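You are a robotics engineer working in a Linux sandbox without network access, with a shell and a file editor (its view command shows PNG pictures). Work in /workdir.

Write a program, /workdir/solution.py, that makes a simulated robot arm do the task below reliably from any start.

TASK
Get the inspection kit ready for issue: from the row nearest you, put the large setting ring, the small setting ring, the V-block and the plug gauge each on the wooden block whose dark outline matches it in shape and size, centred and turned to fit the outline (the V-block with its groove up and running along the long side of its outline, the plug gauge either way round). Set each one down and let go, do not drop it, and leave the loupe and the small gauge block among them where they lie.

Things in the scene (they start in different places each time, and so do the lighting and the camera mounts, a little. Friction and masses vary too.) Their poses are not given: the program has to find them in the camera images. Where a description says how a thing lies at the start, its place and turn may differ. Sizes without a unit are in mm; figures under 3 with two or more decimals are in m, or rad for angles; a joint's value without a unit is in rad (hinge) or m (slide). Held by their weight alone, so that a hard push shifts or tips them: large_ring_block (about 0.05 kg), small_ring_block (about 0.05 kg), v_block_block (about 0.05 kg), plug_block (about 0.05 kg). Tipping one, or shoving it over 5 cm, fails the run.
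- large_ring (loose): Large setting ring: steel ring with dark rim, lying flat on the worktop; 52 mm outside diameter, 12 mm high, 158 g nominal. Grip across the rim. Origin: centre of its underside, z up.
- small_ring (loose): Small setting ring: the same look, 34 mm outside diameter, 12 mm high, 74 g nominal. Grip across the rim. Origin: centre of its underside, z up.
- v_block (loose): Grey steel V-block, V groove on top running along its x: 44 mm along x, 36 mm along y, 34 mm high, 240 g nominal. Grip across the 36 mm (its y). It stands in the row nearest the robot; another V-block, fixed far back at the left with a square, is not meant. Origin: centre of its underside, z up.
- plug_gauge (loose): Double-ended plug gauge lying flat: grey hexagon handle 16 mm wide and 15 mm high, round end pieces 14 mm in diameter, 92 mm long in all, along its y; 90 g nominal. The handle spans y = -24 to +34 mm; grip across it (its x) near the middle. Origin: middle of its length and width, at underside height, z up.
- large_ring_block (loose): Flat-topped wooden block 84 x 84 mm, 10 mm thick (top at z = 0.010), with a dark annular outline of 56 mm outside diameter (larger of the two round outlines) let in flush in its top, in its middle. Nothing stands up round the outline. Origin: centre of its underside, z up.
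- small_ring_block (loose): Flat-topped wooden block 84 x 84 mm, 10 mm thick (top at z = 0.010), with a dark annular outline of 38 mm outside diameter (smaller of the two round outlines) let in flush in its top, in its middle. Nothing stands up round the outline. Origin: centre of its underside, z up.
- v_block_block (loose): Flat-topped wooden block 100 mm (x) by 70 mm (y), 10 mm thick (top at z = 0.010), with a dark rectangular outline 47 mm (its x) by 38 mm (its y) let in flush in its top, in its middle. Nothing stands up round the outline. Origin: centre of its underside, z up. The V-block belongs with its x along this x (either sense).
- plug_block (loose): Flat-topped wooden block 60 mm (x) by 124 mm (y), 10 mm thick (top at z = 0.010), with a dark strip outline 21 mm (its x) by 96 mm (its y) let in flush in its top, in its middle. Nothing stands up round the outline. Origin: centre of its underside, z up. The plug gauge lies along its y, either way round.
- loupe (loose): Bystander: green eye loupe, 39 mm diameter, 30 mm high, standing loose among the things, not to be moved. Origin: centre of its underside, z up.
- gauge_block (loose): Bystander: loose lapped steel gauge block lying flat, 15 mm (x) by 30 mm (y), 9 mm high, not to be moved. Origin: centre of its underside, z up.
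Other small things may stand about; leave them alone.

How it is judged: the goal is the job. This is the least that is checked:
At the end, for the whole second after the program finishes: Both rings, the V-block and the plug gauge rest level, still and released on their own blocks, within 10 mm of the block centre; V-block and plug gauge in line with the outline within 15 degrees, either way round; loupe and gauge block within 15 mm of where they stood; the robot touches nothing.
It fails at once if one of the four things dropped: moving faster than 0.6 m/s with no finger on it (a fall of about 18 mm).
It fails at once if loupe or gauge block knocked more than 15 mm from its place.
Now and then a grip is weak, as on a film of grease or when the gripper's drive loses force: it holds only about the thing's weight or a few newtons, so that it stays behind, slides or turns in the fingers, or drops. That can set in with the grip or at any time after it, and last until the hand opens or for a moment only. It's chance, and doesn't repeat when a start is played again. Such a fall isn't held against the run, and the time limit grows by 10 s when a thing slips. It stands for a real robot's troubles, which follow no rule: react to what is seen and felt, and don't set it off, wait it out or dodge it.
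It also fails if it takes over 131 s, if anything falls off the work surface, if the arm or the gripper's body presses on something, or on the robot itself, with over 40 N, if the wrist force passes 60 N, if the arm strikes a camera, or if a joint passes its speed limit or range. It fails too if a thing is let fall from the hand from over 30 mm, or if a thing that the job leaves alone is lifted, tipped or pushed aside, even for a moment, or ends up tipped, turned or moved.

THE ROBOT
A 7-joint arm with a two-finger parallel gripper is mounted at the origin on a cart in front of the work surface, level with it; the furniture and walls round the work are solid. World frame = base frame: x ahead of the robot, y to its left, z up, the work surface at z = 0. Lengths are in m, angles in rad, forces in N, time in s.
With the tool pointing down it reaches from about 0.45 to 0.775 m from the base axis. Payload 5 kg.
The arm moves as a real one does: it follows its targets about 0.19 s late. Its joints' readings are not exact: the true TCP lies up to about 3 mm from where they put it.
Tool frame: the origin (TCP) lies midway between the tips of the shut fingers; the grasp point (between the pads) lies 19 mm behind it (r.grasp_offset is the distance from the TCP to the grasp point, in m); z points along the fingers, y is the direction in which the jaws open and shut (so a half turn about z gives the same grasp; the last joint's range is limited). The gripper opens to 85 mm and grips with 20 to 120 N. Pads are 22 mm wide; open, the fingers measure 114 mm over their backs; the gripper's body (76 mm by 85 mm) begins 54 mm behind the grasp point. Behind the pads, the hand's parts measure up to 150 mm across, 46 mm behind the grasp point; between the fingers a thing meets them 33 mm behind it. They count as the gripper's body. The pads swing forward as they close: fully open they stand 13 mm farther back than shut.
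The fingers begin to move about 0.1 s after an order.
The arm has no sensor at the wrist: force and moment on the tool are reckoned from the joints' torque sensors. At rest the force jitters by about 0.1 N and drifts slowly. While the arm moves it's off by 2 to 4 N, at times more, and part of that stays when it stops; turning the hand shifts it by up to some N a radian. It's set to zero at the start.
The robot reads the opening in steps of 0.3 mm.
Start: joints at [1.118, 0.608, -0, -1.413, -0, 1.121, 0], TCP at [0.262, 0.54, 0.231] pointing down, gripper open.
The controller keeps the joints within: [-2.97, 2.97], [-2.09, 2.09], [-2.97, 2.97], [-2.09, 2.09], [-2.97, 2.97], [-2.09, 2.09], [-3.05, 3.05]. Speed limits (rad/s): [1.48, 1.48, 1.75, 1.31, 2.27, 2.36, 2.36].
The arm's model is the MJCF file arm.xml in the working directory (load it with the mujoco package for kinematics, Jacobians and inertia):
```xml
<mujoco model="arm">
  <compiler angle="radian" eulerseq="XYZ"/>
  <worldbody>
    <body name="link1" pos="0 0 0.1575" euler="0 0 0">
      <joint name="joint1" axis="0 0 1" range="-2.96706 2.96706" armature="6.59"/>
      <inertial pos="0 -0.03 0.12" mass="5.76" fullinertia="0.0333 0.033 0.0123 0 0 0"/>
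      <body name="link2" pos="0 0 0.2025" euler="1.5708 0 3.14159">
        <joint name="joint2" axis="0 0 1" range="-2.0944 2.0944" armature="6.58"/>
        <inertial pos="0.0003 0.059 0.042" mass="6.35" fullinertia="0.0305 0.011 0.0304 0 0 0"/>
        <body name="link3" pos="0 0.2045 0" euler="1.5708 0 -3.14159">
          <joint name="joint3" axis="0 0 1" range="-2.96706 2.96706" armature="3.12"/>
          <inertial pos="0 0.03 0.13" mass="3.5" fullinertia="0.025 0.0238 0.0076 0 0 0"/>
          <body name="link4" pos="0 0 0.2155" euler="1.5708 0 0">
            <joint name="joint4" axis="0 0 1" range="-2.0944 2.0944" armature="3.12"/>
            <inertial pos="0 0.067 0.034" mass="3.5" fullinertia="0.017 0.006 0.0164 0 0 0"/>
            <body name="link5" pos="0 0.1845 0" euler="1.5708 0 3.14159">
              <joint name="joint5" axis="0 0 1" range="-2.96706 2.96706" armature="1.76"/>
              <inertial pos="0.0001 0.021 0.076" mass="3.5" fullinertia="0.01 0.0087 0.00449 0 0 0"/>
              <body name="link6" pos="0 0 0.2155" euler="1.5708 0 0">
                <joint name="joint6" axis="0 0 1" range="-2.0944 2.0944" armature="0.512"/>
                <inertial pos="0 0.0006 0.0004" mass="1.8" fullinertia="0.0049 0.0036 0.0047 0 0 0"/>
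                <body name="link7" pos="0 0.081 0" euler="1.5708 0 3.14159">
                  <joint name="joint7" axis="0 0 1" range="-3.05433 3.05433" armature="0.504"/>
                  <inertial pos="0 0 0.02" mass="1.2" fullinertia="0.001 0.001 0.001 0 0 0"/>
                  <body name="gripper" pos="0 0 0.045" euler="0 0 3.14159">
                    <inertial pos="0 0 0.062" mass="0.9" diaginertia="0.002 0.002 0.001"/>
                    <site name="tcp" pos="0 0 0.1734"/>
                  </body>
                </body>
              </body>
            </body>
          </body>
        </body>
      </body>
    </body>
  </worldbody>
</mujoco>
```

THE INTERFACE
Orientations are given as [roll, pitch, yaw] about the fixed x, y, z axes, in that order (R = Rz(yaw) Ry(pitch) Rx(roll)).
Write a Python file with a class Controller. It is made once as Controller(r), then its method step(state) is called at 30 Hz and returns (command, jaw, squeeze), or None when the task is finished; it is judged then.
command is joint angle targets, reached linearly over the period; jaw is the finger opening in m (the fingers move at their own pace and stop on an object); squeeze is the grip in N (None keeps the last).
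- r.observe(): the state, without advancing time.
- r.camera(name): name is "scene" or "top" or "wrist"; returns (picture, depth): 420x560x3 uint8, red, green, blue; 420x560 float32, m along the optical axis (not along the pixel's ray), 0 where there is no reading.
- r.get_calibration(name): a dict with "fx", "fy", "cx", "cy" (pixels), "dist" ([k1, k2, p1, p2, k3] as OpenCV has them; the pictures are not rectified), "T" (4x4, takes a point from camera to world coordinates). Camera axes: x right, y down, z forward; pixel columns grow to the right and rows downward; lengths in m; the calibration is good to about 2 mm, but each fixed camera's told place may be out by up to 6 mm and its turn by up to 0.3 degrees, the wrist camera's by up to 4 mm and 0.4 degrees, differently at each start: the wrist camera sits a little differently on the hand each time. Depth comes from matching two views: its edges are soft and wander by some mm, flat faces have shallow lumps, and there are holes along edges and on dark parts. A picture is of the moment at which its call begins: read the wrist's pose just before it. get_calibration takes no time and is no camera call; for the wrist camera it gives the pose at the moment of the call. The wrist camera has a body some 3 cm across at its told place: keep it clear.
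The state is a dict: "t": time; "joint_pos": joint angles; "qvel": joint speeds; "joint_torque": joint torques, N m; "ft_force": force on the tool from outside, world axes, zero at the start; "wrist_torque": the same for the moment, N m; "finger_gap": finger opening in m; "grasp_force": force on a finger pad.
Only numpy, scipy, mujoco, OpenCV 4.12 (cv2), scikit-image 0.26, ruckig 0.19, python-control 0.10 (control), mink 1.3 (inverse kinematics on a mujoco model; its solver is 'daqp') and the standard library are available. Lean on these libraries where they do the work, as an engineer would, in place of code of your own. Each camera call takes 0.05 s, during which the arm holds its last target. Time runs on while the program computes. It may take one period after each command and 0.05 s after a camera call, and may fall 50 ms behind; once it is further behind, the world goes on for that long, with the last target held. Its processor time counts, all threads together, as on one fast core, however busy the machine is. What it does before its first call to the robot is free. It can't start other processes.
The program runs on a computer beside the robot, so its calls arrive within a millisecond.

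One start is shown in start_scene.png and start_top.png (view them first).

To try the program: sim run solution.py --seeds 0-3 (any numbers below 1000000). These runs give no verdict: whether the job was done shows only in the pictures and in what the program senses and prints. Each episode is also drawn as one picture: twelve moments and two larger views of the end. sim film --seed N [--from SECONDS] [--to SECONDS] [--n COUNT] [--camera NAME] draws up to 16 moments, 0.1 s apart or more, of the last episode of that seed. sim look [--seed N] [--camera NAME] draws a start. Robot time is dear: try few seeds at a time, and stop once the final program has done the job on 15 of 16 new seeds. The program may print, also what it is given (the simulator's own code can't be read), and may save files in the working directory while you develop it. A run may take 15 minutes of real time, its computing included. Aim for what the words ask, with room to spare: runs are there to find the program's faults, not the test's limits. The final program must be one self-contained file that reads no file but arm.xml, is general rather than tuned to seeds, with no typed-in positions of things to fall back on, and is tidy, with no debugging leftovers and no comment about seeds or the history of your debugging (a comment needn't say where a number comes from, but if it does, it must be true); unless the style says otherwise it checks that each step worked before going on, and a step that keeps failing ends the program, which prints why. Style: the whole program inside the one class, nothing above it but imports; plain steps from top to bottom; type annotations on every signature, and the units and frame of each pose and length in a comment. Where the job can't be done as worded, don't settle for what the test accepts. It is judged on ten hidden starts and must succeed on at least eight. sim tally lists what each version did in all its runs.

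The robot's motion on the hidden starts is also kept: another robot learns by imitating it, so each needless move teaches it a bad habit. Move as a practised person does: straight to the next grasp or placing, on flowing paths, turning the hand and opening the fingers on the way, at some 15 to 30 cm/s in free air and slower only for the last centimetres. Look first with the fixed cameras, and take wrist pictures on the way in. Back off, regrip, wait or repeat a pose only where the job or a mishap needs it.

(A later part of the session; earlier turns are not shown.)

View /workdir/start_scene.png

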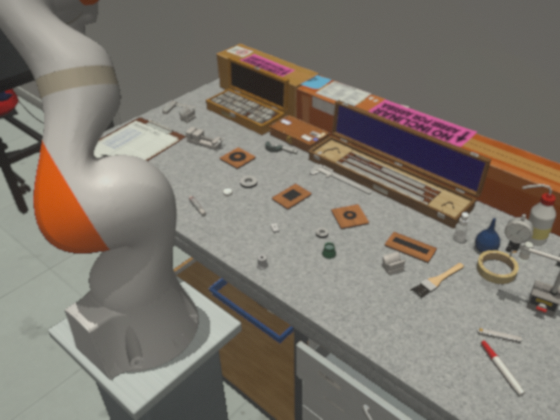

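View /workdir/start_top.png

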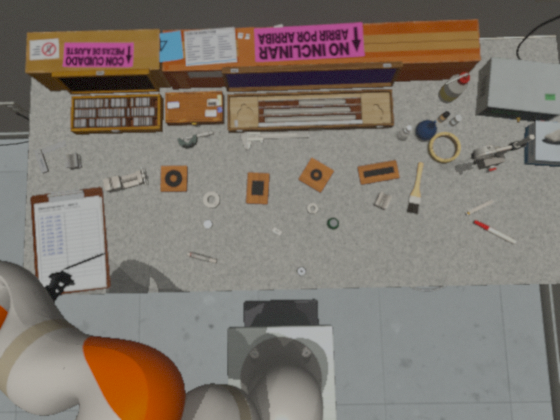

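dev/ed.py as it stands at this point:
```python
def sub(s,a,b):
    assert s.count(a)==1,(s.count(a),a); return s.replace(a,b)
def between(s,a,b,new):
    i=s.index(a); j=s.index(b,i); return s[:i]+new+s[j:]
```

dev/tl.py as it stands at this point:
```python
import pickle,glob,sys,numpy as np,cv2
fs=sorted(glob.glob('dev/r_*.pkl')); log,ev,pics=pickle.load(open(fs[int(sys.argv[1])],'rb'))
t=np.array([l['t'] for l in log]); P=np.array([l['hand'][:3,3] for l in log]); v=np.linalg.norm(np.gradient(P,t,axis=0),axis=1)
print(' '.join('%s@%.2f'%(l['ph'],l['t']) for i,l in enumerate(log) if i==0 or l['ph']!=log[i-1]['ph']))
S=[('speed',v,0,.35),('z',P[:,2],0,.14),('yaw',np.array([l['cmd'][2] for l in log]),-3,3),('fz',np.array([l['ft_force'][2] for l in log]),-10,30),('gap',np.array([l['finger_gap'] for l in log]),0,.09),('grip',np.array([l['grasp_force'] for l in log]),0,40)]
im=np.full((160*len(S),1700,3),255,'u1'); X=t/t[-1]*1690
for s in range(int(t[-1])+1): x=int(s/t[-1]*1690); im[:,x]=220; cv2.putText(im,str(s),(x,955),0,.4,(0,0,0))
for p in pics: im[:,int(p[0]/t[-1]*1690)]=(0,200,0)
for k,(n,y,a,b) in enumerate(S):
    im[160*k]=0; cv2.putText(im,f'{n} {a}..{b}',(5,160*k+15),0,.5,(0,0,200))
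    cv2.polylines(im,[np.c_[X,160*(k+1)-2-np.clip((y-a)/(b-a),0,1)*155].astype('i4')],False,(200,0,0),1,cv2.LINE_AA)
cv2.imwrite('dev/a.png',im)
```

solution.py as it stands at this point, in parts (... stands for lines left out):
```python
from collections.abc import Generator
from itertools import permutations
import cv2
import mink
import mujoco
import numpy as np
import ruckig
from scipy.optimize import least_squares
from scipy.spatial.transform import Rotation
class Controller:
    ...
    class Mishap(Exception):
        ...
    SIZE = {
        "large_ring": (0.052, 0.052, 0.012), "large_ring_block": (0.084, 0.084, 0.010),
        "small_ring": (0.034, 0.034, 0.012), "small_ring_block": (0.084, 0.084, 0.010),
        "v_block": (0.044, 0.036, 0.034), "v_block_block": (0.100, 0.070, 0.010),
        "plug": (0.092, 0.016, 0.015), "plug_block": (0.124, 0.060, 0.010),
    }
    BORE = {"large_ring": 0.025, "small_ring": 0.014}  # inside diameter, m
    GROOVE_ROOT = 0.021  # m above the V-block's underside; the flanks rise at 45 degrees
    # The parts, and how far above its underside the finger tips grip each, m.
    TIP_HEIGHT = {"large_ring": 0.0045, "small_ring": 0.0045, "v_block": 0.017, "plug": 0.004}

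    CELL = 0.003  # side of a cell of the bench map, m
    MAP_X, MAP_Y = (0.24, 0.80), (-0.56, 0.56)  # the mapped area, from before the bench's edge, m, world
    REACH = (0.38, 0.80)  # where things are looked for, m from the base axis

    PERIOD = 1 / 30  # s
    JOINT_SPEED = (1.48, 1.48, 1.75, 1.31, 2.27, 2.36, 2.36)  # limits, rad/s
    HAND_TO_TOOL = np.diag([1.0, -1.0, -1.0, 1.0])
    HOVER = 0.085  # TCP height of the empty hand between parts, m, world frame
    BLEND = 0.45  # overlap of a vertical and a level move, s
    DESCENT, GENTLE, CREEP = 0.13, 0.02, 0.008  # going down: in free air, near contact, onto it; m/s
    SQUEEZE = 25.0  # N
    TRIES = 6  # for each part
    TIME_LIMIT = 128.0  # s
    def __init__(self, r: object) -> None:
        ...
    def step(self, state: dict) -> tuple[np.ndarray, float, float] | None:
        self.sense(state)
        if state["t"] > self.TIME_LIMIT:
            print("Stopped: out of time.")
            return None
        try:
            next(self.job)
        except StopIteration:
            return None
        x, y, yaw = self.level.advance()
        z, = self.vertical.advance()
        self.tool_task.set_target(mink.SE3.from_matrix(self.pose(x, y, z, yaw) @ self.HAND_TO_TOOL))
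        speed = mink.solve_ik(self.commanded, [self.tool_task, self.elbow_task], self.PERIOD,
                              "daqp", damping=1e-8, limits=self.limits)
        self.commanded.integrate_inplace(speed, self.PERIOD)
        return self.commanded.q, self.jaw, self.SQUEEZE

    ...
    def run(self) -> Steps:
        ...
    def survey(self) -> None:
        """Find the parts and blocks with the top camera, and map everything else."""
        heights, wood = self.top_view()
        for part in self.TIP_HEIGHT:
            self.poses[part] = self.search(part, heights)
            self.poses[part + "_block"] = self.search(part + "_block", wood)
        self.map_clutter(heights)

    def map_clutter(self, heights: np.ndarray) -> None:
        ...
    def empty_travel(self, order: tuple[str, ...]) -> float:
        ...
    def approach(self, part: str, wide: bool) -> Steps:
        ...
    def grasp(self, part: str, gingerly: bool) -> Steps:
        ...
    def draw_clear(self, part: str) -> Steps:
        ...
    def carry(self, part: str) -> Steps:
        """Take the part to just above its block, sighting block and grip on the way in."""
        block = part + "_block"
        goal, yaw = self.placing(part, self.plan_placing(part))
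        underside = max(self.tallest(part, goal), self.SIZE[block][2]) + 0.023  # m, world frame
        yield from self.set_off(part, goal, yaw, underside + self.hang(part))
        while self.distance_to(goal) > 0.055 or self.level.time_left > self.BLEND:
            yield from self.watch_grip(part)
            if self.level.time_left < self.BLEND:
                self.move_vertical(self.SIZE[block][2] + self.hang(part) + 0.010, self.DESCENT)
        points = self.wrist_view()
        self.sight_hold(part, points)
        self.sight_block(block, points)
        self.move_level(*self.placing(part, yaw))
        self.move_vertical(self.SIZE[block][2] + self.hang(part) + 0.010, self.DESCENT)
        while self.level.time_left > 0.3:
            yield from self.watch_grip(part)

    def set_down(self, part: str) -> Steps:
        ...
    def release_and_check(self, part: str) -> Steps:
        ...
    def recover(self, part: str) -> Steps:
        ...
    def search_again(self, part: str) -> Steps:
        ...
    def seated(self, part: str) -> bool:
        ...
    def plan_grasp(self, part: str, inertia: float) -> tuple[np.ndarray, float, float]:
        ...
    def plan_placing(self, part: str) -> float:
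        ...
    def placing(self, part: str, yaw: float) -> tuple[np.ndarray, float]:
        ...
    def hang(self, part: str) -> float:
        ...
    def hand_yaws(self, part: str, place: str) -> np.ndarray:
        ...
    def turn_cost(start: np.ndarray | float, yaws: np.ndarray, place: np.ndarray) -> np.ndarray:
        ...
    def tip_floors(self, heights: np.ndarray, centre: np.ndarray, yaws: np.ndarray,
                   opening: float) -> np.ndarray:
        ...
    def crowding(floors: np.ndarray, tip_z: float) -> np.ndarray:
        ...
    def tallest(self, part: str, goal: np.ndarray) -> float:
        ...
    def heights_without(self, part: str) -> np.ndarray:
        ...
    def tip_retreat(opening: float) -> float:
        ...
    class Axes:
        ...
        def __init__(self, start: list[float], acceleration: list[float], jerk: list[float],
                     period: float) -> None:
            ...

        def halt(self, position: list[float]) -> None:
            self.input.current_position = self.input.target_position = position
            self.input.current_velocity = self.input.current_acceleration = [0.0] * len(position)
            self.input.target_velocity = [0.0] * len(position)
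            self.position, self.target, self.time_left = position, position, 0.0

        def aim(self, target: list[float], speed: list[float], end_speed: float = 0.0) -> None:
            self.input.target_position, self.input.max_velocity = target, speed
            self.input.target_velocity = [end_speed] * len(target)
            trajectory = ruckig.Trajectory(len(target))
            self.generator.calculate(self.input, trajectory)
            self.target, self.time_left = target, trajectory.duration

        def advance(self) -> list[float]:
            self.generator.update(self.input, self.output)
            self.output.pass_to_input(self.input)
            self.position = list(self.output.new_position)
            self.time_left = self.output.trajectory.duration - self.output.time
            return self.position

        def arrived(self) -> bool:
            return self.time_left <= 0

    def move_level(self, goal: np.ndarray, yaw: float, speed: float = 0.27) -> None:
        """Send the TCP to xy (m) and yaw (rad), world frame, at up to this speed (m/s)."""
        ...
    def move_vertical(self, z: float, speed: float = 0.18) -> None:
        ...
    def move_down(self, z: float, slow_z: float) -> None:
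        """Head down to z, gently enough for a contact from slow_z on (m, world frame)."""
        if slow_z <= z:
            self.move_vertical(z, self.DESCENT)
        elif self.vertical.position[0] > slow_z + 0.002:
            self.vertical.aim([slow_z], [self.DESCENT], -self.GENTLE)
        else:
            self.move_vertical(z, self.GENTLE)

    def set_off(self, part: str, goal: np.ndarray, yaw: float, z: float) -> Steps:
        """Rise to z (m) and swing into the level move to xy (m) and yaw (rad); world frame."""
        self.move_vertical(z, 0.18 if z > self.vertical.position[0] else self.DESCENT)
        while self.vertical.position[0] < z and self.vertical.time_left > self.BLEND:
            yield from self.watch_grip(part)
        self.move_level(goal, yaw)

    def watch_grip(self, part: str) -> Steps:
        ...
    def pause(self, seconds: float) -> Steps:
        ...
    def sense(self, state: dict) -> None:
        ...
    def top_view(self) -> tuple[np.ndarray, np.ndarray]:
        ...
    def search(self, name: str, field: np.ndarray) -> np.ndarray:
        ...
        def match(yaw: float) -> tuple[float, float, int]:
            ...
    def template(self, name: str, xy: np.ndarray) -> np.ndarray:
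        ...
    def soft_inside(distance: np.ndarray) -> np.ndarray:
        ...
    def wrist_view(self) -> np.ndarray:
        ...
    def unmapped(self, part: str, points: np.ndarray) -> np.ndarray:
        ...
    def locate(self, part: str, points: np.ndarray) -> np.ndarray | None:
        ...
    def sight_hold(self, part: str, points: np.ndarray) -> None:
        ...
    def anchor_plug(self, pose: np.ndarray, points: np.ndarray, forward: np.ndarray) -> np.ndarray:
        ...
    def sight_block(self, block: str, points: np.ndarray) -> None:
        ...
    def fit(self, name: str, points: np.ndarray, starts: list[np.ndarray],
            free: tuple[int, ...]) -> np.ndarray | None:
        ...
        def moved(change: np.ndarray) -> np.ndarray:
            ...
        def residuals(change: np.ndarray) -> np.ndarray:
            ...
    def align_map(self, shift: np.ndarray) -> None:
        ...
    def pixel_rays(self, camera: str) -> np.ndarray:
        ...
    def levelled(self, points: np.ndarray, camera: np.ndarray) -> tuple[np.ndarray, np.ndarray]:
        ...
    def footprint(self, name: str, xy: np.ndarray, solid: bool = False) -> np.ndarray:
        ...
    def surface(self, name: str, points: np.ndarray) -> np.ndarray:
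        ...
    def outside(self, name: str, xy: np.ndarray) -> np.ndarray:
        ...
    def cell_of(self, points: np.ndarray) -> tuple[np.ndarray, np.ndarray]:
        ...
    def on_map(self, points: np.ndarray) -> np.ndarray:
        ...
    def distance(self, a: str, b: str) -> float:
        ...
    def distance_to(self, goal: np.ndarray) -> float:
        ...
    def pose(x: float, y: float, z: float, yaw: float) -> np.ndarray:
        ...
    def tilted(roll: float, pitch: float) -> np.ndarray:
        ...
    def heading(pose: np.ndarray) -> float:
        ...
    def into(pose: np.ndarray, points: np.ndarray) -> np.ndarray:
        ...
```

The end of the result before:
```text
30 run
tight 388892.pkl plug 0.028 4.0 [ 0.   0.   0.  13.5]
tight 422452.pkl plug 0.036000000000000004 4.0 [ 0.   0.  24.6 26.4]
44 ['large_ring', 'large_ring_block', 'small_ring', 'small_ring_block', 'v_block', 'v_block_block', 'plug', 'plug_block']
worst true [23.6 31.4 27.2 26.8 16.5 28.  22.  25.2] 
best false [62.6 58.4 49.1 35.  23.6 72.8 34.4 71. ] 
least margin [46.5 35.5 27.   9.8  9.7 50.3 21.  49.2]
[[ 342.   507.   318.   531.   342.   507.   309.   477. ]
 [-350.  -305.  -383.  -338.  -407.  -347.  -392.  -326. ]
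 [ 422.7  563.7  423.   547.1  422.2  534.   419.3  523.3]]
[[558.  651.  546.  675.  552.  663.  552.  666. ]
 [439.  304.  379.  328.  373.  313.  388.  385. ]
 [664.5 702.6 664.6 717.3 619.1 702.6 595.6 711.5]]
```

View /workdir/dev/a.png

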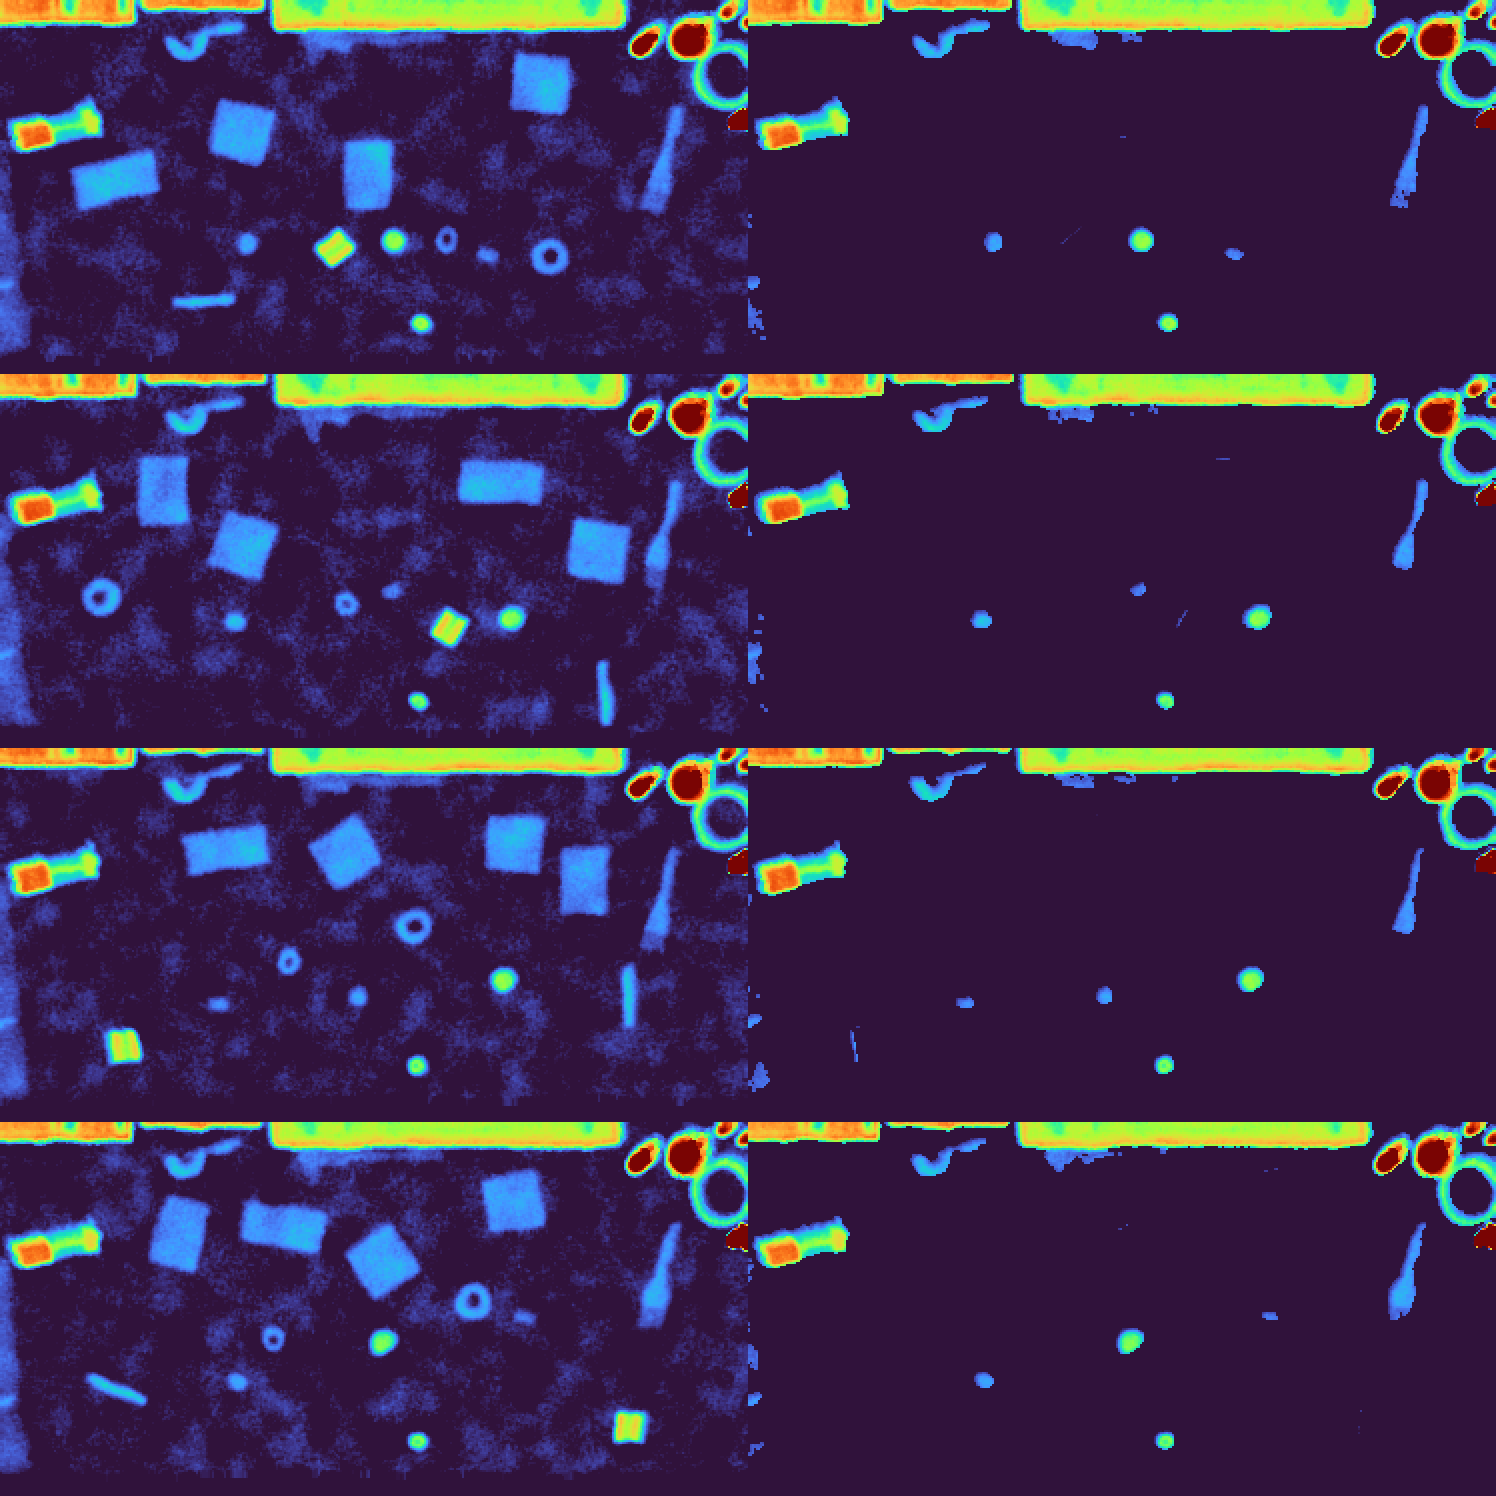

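```bash
cd /workdir; cat > dev/e11.py <<'E'
from ed import *
s=open('solution.py').read()
s=sub(s,"""            self.poses[part + "_block"] = self.search(part + "_block", wood)
""","""            self.poses[part + "_block"] = self.search(part + "_block", wood)
            wood[self.outside(part + "_block", self.cells) < 0.005] = 0  # this block is taken
""")
s=sub(s,"""        z, = self.vertical.advance()
""","""        z, = self.vertical.advance()
        x, y = np.array([x, y]) * max(1.0, self.REACH[0] / np.hypot(x, y))  # skirt the robot's base
""")
s=sub(s,"# where things are looked for, m from the base axis","# where the hand works, m from the base axis")
s=sub(s,"""    MAP_X, MAP_Y = (0.24, 0.80), (-0.56, 0.56)  # the mapped area, from before the bench's edge, m, world
""","""    MAP_X, MAP_Y = (0.24, 0.80), (-0.56, 0.56)  # the mapped area, m, world frame
""")
open('solution.py','w').write(s)
E
python dev/e11.py; cat > dev/wrong.py <<'E'

Dbg = Controller
class Controller(Dbg):
    def search(s,n,f):
        p=super().search(n,f)
        if n=='v_block' and not s.misses:
            f=f.copy(); f[np.linalg.norm(s.cells-p[:2,3],axis=2)<.04]=0; p=super().search(n,f); print('  forced wrong',p[:2,3])
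        return p
E
cat solution.py dev/tail.py > dev/dbg.py; cat dev/dbg.py dev/wrong.py > dev/dbg3.py; sim run dev/dbg3.py --seeds 2005 | grep -v drawn; sim run dev/dbg.py --seeds 2007 | grep -v drawn; python dev/tl.py -1
```

View /workdir/dev/a.png

```text
seed 2005: ran (43.14 s, 1.19 s of it while the program computed)
  peaks (forces smoothed over 0.04 s; joint_speed as a share of its limit): {'wrist_N': 14.83, 'joint_speed': 0.7}
  printed:
      forced wrong [0.606 0.511]
      nofit 3.20 v_block 915 (1, 1, 1, 1, 1, 1)
      nofit 3.20 v_block 300 (1, 1, 1, 1, 1, 1)
    6.7 s, v_block: not recognised from close up; looked for it from above.
      15.8 v_block off -0.0 0.6 mm, -0.5 deg, touch 0.5
      22.9 plug off -0.4 0.4 mm, -0.6 deg, touch 0.5
    25.6 s, small_ring: slipped in the fingers.
    29.3 s, small_ring: slipped in the fingers.
      36.3 small_ring off -0.2 -0.9 mm, 0.0 deg, touch 0.0
      41.4 large_ring off 0.1 0.5 mm, 0.0 deg, touch -0.0
    All four parts are on their blocks.
1 run
seed 2007: ran (32.63 s, 0.83 s of it while the program computed)
  peaks (forces smoothed over 0.04 s; joint_speed as a share of its limit): {'wrist_N': 17.36, 'joint_speed': 0.7}
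  printed:
      7.2 plug off -0.2 -0.3 mm, 0.4 deg, touch -0.1
      13.4 small_ring off -0.3 -0.2 mm, 0.0 deg, touch -0.2
    16.1 s, large_ring: slipped in the fingers.
      22.5 large_ring off -0.1 0.4 mm, 0.0 deg, touch -0.2
      30.9 v_block off 0.7 -0.6 mm, -0.1 deg, touch 0.5
    All four parts are on their blocks.
1 run
approach@0.05 grasp@2.15 carry@3.63 set_down@5.30 release_and_check@6.62 approach@7.18 grasp@8.23 carry@9.42 set_down@11.63 release_and_check@12.87 approach@13.43 grasp@14.45 carry@15.63 recover@16.07 approach@16.33 grasp@17.23 carry@19.58 set_down@20.70 release_and_check@21.93 approach@22.53 grasp@24.62 carry@25.77 set_down@29.12 release_and_check@30.38 @30.88
```

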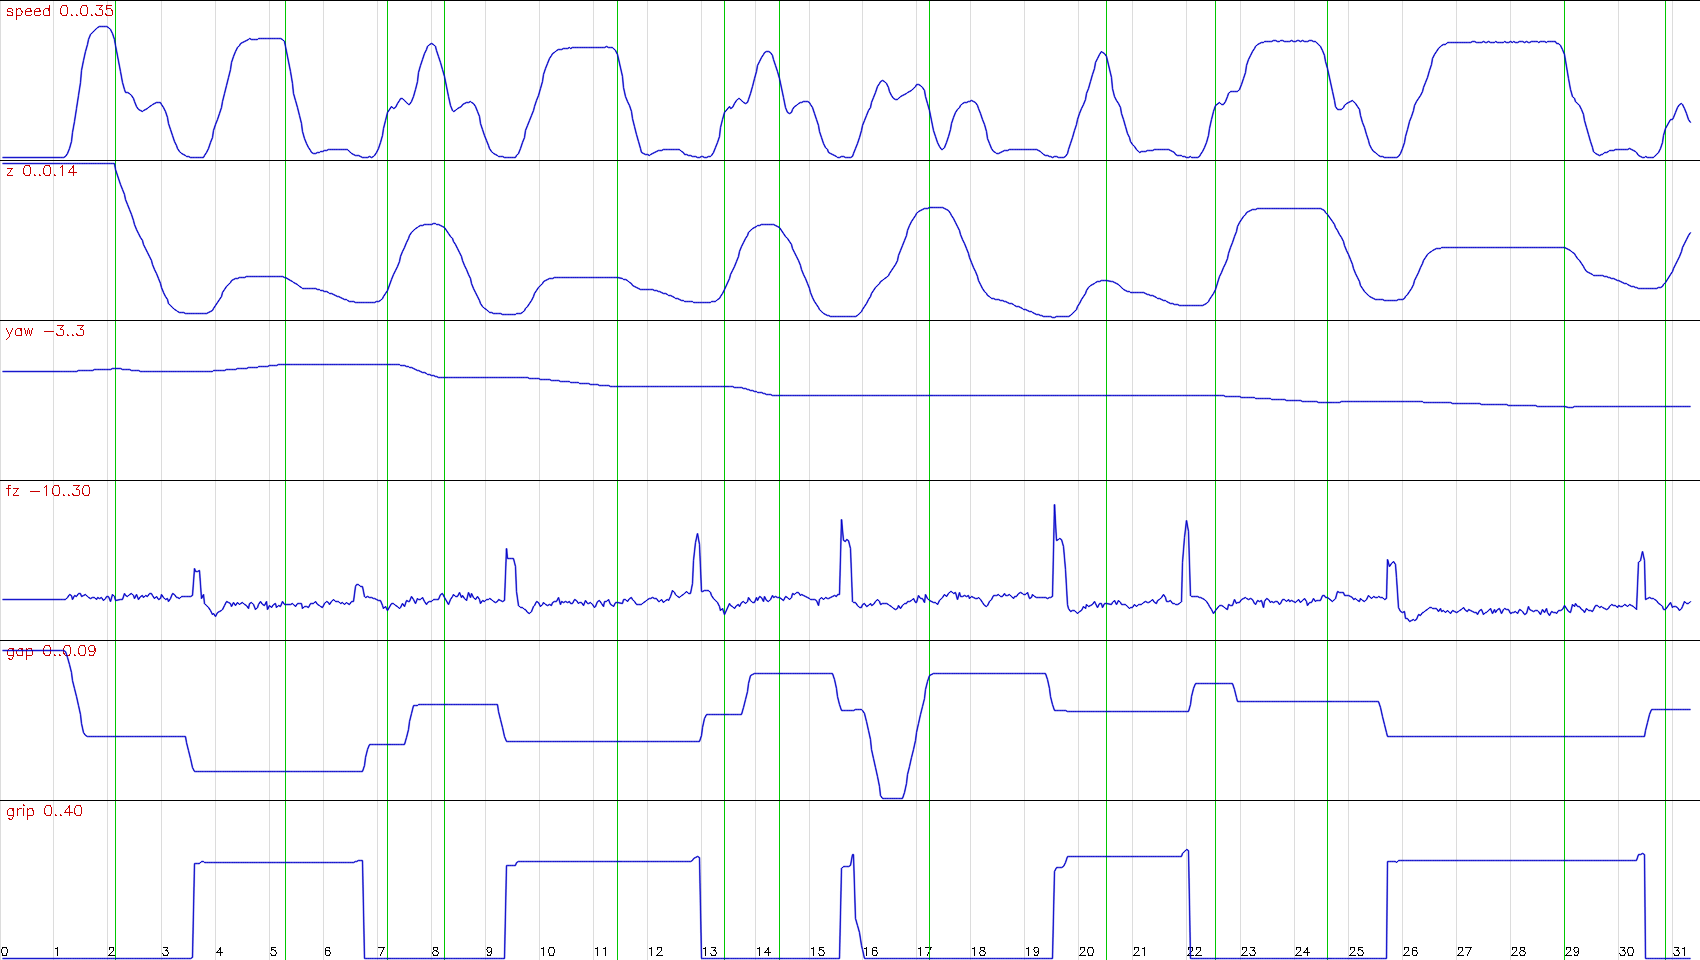

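```bash
cd /workdir; python - <<'E'
import ast
s=open('solution.py').read(); t=ast.parse(s)
print([type(n).__name__ for n in t.body])
for n in ast.walk(t):
    if isinstance(n,ast.Lambda): print('lambda',n.lineno)
    if isinstance(n,ast.FunctionDef):
        if n.returns is None or any(a.annotation is None and a.arg!='self' for a in n.args.args): print('unannotated',n.name)
        if s.count(n.name)<2: print('unused',n.name)
print(max(map(len,s.splitlines())), [w for w in ('seed','debug','pickle','TODO') if w in s.lower()])
E
sed -n '/def search_again/,/def seated/p;/def top_view/,/def template/p' solution.py
```

```bash
cd /workdir; sim run solution.py --seeds 3000-3007 | grep -v -e drawn -e printed
```

```text
['ImportFrom', 'ImportFrom', 'Import', 'Import', 'Import', 'Import', 'Import', 'ImportFrom', 'ImportFrom', 'ClassDef']
110 []
    def search_again(self, part: str) -> Steps:
        """Take the arm out of the top camera's view and find a part that is not where expected."""
        yield from self.set_off(part, self.home[:2, 3], self.heading(self.home), self.home[2, 3])
        while self.distance_to(self.home[:2, 3]) > 0.02:
            yield
        heights, _ = self.top_view()
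        self.clutter[:] = 0  # the part may have been mapped as clutter
        known = cv2.GaussianBlur(self.heights_without(part), (0, 0), 0.7)
        try:
            self.poses[part] = self.search(part, np.float32(np.maximum(heights - known, -0.002)))
        finally:
            self.map_clutter(heights)

    def seated(self, part: str) -> bool:
    def top_view(self) -> tuple[np.ndarray, np.ndarray]:
        """Two maps of the bench from averaged frames: height (m) and wood colour (0 to 1)."""
        pictures, depths = zip(*(self.robot.camera("top") for _ in range(5)))
        depth = np.sum(depths, axis=0) / np.maximum(np.count_nonzero(depths, axis=0), 1)
        calibration = self.robot.get_calibration("top")
        camera = np.array(calibration["T"])
        camera[:2, 3] += self.top_error
        points, camera = self.levelled(self.rays["top"][depth > 0] * depth[depth > 0, None], camera)
        arm = (points[:, 2] > 0.06) & (np.linalg.norm(points[:, :2] - self.hand[:2, 3], axis=1) < 0.3)
        points = points[self.on_map(points) & ~arm & (points[:, 2] > -0.008)]
        total, count = np.zeros((2, *self.clutter.shape), np.float32)
        np.add.at(total, self.cell_of(points), points[:, 2])
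        np.add.at(count, self.cell_of(points), 1)
        total, count = (cv2.GaussianBlur(a, (0, 0), 0.6) for a in (total, count))
        heights = total / np.maximum(count, 1e-6)

        # The colours are read off on the plane of the blocks' tops.
        plane = np.dstack([self.cells, np.full(heights.shape, self.SIZE["plug_block"][2])])
        x, y, z = np.moveaxis(self.into(camera, plane), 2, 0)  # m, camera frame
        radial = (1 + calibration["dist"][0] * (x**2 + y**2) / z**2) / z
        columns = np.float32(calibration["cx"] + calibration["fx"] * x * radial)
        rows = np.float32(calibration["cy"] + calibration["fy"] * y * radial)
        colour = cv2.remap(np.mean(pictures, axis=0, dtype=np.float32), columns, rows, cv2.INTER_LINEAR)
        orange = (colour[..., 0] - colour[..., 2]) / (colour.sum(axis=2) + 60)
        return heights, np.clip((orange - np.median(orange)) / 0.2, 0, 1)

    def search(self, name: str, field: np.ndarray) -> np.ndarray:
        """The pose at which a part best matches the height map, or a block the wood map."""
        length, width, height = self.SIZE[name]
        half = int((np.hypot(length, width) / 2 + 0.012) / self.CELL)
        ticks = self.CELL * np.arange(-half, half + 1)
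        patch = np.dstack(np.meshgrid(ticks, ticks, indexing="ij"))
        radius = np.linalg.norm(self.cells, axis=2)
        doubt = np.where((radius < self.REACH[0]) | (radius > self.REACH[1]), np.inf, 0)
        for missed, spot in self.misses:
            if missed == name:
                doubt[np.linalg.norm(self.cells - spot, axis=2) < 0.03] += 0.1

        def match(yaw: float) -> tuple[float, float, int]:
            """The share of the template left unexplained at its best cell, the yaw, that cell."""
            local = patch @ self.pose(0, 0, 0, yaw)[:2, :2]  # m, body frame
            window = np.float32(self.footprint(name, local, solid=True) < 0.010)
            template = self.template(name, local)
            template = np.float32(window * (template - np.average(template, weights=window)))
            spread = cv2.filter2D(field**2, -1, window) - cv2.filter2D(field, -1, window) ** 2 / window.sum()
            misfit = 1 + (spread - 2 * cv2.filter2D(field, -1, template)) / np.sum(template**2)
            misfit += doubt
            return misfit.min(), yaw, misfit.argmin()

        period = 1 if name in self.BORE else 90 if length == width else 180  # degrees
        best = min(match(yaw) for yaw in np.radians(np.arange(0, period, 15)))
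        misfit, yaw, cell = min(best, *(match(best[1] + turn) for turn in np.radians([-5, 5])))
        if misfit > 0.5:
            raise self.Mishap(f"{name} is not to be seen from above")
        return self.pose(*self.cells.reshape(-1, 2)[cell], height / 2, yaw)

    def template(self, name: str, xy: np.ndarray) -> np.ndarray:
```

```text
seed 3000: stopped at 17.37 s: the program stopped with an error, or used up its computing time (17.37 s, 0.79 s of it while the program computed)
  peaks (forces smoothed over 0.04 s; joint_speed as a share of its limit): {'wrist_N': 17.02, 'joint_speed': 0.66}
    Traceback (most recent call last):
      File "/workdir/solution.py", line 98, in step
        next(self.job)
        ~~~~^^^^^^^^^^
      File "/workdir/solution.py", line 130, in run
        yield from self.set_down(part)
      File "/workdir/solution.py", line 305, in set_down
        self.move_down(flat_z - 0.004, slow_z)
        ~~~~~~~~~~~~~~^^^^^^^^^^^^^^^^^^^^^^^^
      File "/workdir/solution.py", line 532, in move_down
        self.move_vertical(z, self.GENTLE)
        ~~~~~~~~~~~~~~~~~~^^^^^^^^^^^^^^^^
      File "/workdir/solution.py", line 523, in move_vertical
        self.vertical.aim([z], [speed])
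        ~~~~~~~~~~~~~~~~~^^^^^^^^^^^^^^
      File "/workdir/solution.py", line 499, in aim
        self.generator.calculate(self.input, trajectory)
        ~~~~~~~~~~~~~~~~~~~~~~~~^^^^^^^^^^^^^^^^^^^^^^^^
    ruckig.RuckigError: 
    [ruckig] error in step 1, dof: 0 input: 
    inp.synchronization = Synchronization.Phase
    inp.current_position = [0.02520090075496241]
    inp.current_velocity = [-0.01797740013903193]
    inp.current_acceleration = [0.6162580639556121]
    inp.target_position = [0.01058539705416246]
    inp.target_velocity = [0]
    inp.target_acceleration = [0]
    inp.max_velocity = [0.02]
    inp.max_acceleration = [0.7]
    inp.max_jerk = [5]
    inp.max_position = [inf]
    inp.min_position = [-inf]
seed 3001: ran (29.03 s, 0.78 s of it while the program computed)
  peaks (forces smoothed over 0.04 s; joint_speed as a share of its limit): {'wrist_N': 18.65, 'joint_speed': 0.67}
    All four parts are on their blocks.
seed 3002: ran (27.16 s, 0.81 s of it while the program computed)
  peaks (forces smoothed over 0.04 s; joint_speed as a share of its limit): {'wrist_N': 17.06, 'joint_speed': 0.79}
    All four parts are on their blocks.
seed 3003: ran (27.63 s, 0.82 s of it while the program computed)
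  peaks (forces smoothed over 0.04 s; joint_speed as a share of its limit): {'wrist_N': 14.28, 'joint_speed': 0.69}
    All four parts are on their blocks.
seed 3004: ran (29.75 s, 0.77 s of it while the program computed)
  peaks (forces smoothed over 0.04 s; joint_speed as a share of its limit): {'wrist_N': 20.09, 'joint_speed': 0.63}
    All four parts are on their blocks.
seed 3005: ran (31.43 s, 0.77 s of it while the program computed)
  peaks (forces smoothed over 0.04 s; joint_speed as a share of its limit): {'wrist_N': 15.7, 'joint_speed': 0.67}
    22.2 s, v_block: slipped in the fingers.
    All four parts are on their blocks.
seed 3006: ran (28.37 s, 0.76 s of it while the program computed)
  peaks (forces smoothed over 0.04 s; joint_speed as a share of its limit): {'wrist_N': 20.39, 'joint_speed': 0.61}
    All four parts are on their blocks.
seed 3007: ran (25.82 s, 0.74 s of it while the program computed)
  peaks (forces smoothed over 0.04 s; joint_speed as a share of its limit): {'wrist_N': 15.02, 'joint_speed': 0.68}
    All four parts are on their blocks.
8 run
```

```bash
cd /workdir; cat > dev/e12.py <<'E'
from ed import *
s=open('solution.py').read()
s=between(s,"        def aim(","        def advance(",'''        def aim(self, target: list[float], speed: list[float], end_speed: float = 0.0) -> None:
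            if (target, speed, end_speed) == (self.target, self.input.max_velocity, self.end_speed):
                return
            self.input.target_position, self.input.max_velocity = target, speed
            self.input.target_velocity = [end_speed] * len(target)
            trajectory = ruckig.Trajectory(len(target))
            try:
                self.generator.calculate(self.input, trajectory)
            except ruckig.RuckigError:  # the solver can fail when an axis is braking at its limits
                self.input.current_acceleration = [0.0] * len(target)
                self.generator.calculate(self.input, trajectory)
            self.target, self.end_speed, self.time_left = target, end_speed, trajectory.duration

''')
s=sub(s,"""            self.position, self.target, self.time_left = position, position, 0.0
""","""            self.position, self.target, self.end_speed, self.time_left = position, position, 0.0, 0.0
""")
s=sub(s,"""        if slow_z <= z:
            self.move_vertical(z, self.DESCENT)
        elif self.vertical.position[0] > slow_z + 0.002:
""","""        run_up = 0.0 if self.vertical.end_speed else 0.002  # m needed to start a fast stretch
        if slow_z <= z:
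            self.move_vertical(z, self.DESCENT)
        elif self.vertical.position[0] > slow_z + run_up:
""")
open('solution.py','w').write(s)
E
python dev/e12.py; cat > dev/fz.py <<'E'
import sys; sys.path.insert(0,'.')
import numpy as np, ruckig
from solution import Controller as C
rng=np.random.default_rng(0); c=C.__new__(C)
a=C.Axes([0.02520090075496241],[.7],[5.],1/30); a.input.current_velocity=[-0.01797740013903193]; a.input.current_acceleration=[0.6162580639556121]
a.aim([0.01058539705416246],[.02]); print('crash case',a.advance())
bad=0;up=[];fast=[]
for k in range(20000):   # set-down sequences
    c.vertical=C.Axes([rng.uniform(.023,.06)],[.7],[5.],1/30)
    try:
        c.move_vertical(.010,c.DESCENT)
        for _ in range(rng.integers(5,12)): c.vertical.advance()
        d=rng.normal(0,.0007); Z=[c.vertical.position[0]]
        while Z[-1]>d-.003:
            c.move_vertical(d-.004,c.CREEP) if Z[-1]<d+.001 else c.move_down(d-.004,d+.010)
            Z+=c.vertical.advance(); assert len(Z)<200
        Z=np.array(Z); up.append(np.diff(Z).max()*30); fast.append(-(np.diff(Z)[Z[1:]<d+.006]).min()*30)
    except ruckig.RuckigError: bad+=1
print('set-down errors',bad,'share reversing',np.mean(np.array(up)>0),'fastest in last 6 mm',max(fast))
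bad=n=0
for k in range(15000):   # random retargeting
    c.level=C.Axes([.5,0,0],[.7,.7,4.],[5.,5.,30.],1/30); c.vertical=C.Axes([.05],[.7],[5.],1/30); g=np.array([.5,0,0.])
    try:
        for j in range(10):
            g=g+rng.normal(0,1,3)*[.005,.005,.03] if j%2 else rng.uniform([.3,-.4,-2],[.7,.4,2]); n+=1
            c.move_level(g[:2],g[2]); c.move_vertical(rng.uniform(0,.1),rng.choice([.008,.02,.13,.18]))
            for _ in range(max(1,int((c.level.time_left-rng.uniform(0,.5))*30))%40): c.level.advance(); c.vertical.advance()
    except ruckig.RuckigError as e: bad+=1
print('retarget errors',bad,'of',n)
E
python dev/fz.py
```

```text
crash case [0.02457464118584377]
set-down errors 0 share reversing 0.99835 fastest in last 6 mm 0.02000000000000014
retarget errors 0 of 150000
```

```bash
cd /workdir; sed -i 's/range(20000)/range(3000)/; s/range(15000)/range(1)/; s/up.append(np.diff(Z).max()\*30)/up.append(np.clip(np.diff(Z),0,1).sum()*1e3)/; s/np.mean(np.array(up)>0)/"mm",np.percentile(up,[50,95,100])/' dev/fz.py; python dev/fz.py; sim run solution.py --seeds 3000 | grep -v -e drawn -e printed
```

```text
crash case [0.02457464118584377]
set-down errors 0 share reversing mm [0.8611687  2.52485182 2.71671755] fastest in last 6 mm 0.020000000000000115
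retarget errors 0 of 10
seed 3000: ran (25.6 s, 0.72 s of it while the program computed)
  peaks (forces smoothed over 0.04 s; joint_speed as a share of its limit): {'wrist_N': 17.35, 'joint_speed': 0.66}
    All four parts are on their blocks.
1 run
```

```bash
cd /workdir; cat > dev/e13.py <<'E'
from ed import *
s=open('solution.py').read()
s=between(s,"        run_up = 0.0","    def set_off",'''        if self.vertical.end_speed and not self.vertical.arrived():
            if abs(self.vertical.target[0] - slow_z) < 0.003:
                return  # already slowing down for about that height
        if slow_z <= z:
            self.move_vertical(z, self.DESCENT)
        elif self.vertical.position[0] > slow_z + 0.003:
            self.vertical.aim([slow_z], [self.DESCENT], -self.GENTLE)
        else:
            self.move_vertical(z, self.GENTLE)

''')
s=sub(s,"""            if self.level.time_left < self.BLEND:
                self.move_vertical(self.SIZE[block][2] + self.hang(part) + 0.010, self.DESCENT)
""","""            if self.level.time_left < self.BLEND:
                touch_z = self.SIZE[block][2] + self.hang(part)  # TCP height, m, world frame
                self.move_down(touch_z + 0.004, touch_z + 0.010)
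""")
s=sub(s,"""        self.move_vertical(self.SIZE[block][2] + self.hang(part) + 0.010, self.DESCENT)
        while self.level.time_left > 0.3:
""","""        while self.level.time_left > self.BLEND:  # a large correction is made before going lower
            self.move_vertical(self.SIZE[block][2] + self.hang(part) + 0.010, self.DESCENT)
""")
open('solution.py','w').write(s)
s=open('dev/fz.py').read()
s=sub(s,"""        c.move_vertical(.010,c.DESCENT)
        for _ in range(rng.integers(5,12)): c.vertical.advance()""","""        for _ in range(rng.integers(5,12)): c.move_down(.004,.010); c.vertical.advance()""")
s=s.replace('range(3000)','range(20000)')
open('dev/fz.py','w').write(s)
E
python dev/e13.py; python dev/fz.py; cat solution.py dev/tail.py dev/inj.py > dev/dbg2.py; sim run dev/dbg2.py --seeds 32 | grep -v drawn; python dev/tl.py -1
```

View /workdir/dev/a.png

```text
crash case [0.02457464118584377]
set-down errors 0 share reversing mm [0.20037818 0.20037818 0.20037818] fastest in last 6 mm 0.020000000000000087
retarget errors 0 of 10
seed 32: ran (51.32 s, 0.85 s of it while the program computed)
  peaks (forces smoothed over 0.04 s; joint_speed as a share of its limit): {'wrist_N': 15.22, 'joint_speed': 0.64}
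  printed:
      inject 4.7 plug 644 mm from block
    5.0 s, plug: slipped in the fingers.
      12.7 plug off 0.3 0.7 mm, 0.9 deg, touch 0.2
      inject 15.9 small_ring 83 mm from block
    16.2 s, small_ring: slipped in the fingers.
      blind small_ring
    21.1 s, small_ring: not recognised from close up; looked for it from above.
      29.0 small_ring off -0.6 -0.1 mm, 0.0 deg, touch -0.1
      inject 32.3 v_block 429 mm from block
    32.6 s, v_block: slipped in the fingers.
      39.6 v_block off 0.0 0.9 mm, -0.4 deg, touch 0.4
      inject 43.4 large_ring 147 mm from block
    43.7 s, large_ring: slipped in the fingers.
      49.6 large_ring off -0.1 -0.4 mm, 0.0 deg, touch -0.1
    All four parts are on their blocks.
1 run
approach@0.00 grasp@2.33 carry@3.61 recover@5.04 approach@5.11 grasp@6.14 carry@8.19 set_down@11.09 release_and_check@12.14 approach@12.71 grasp@14.03 carry@15.18 set_down@16.01 recover@16.23 approach@16.39 grasp@24.57 carry@26.72 set_down@27.32 release_and_check@28.43 approach@29.00 grasp@30.02 carry@31.20 recover@32.63 approach@32.83 grasp@33.87 carry@36.15 set_down@38.05 release_and_check@39.10 approach@39.60 grasp@41.32 carry@42.50 recover@43.73 approach@44.03 grasp@44.83 carry@47.22 set_down@47.92 release_and_check@48.97 @49.57
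```

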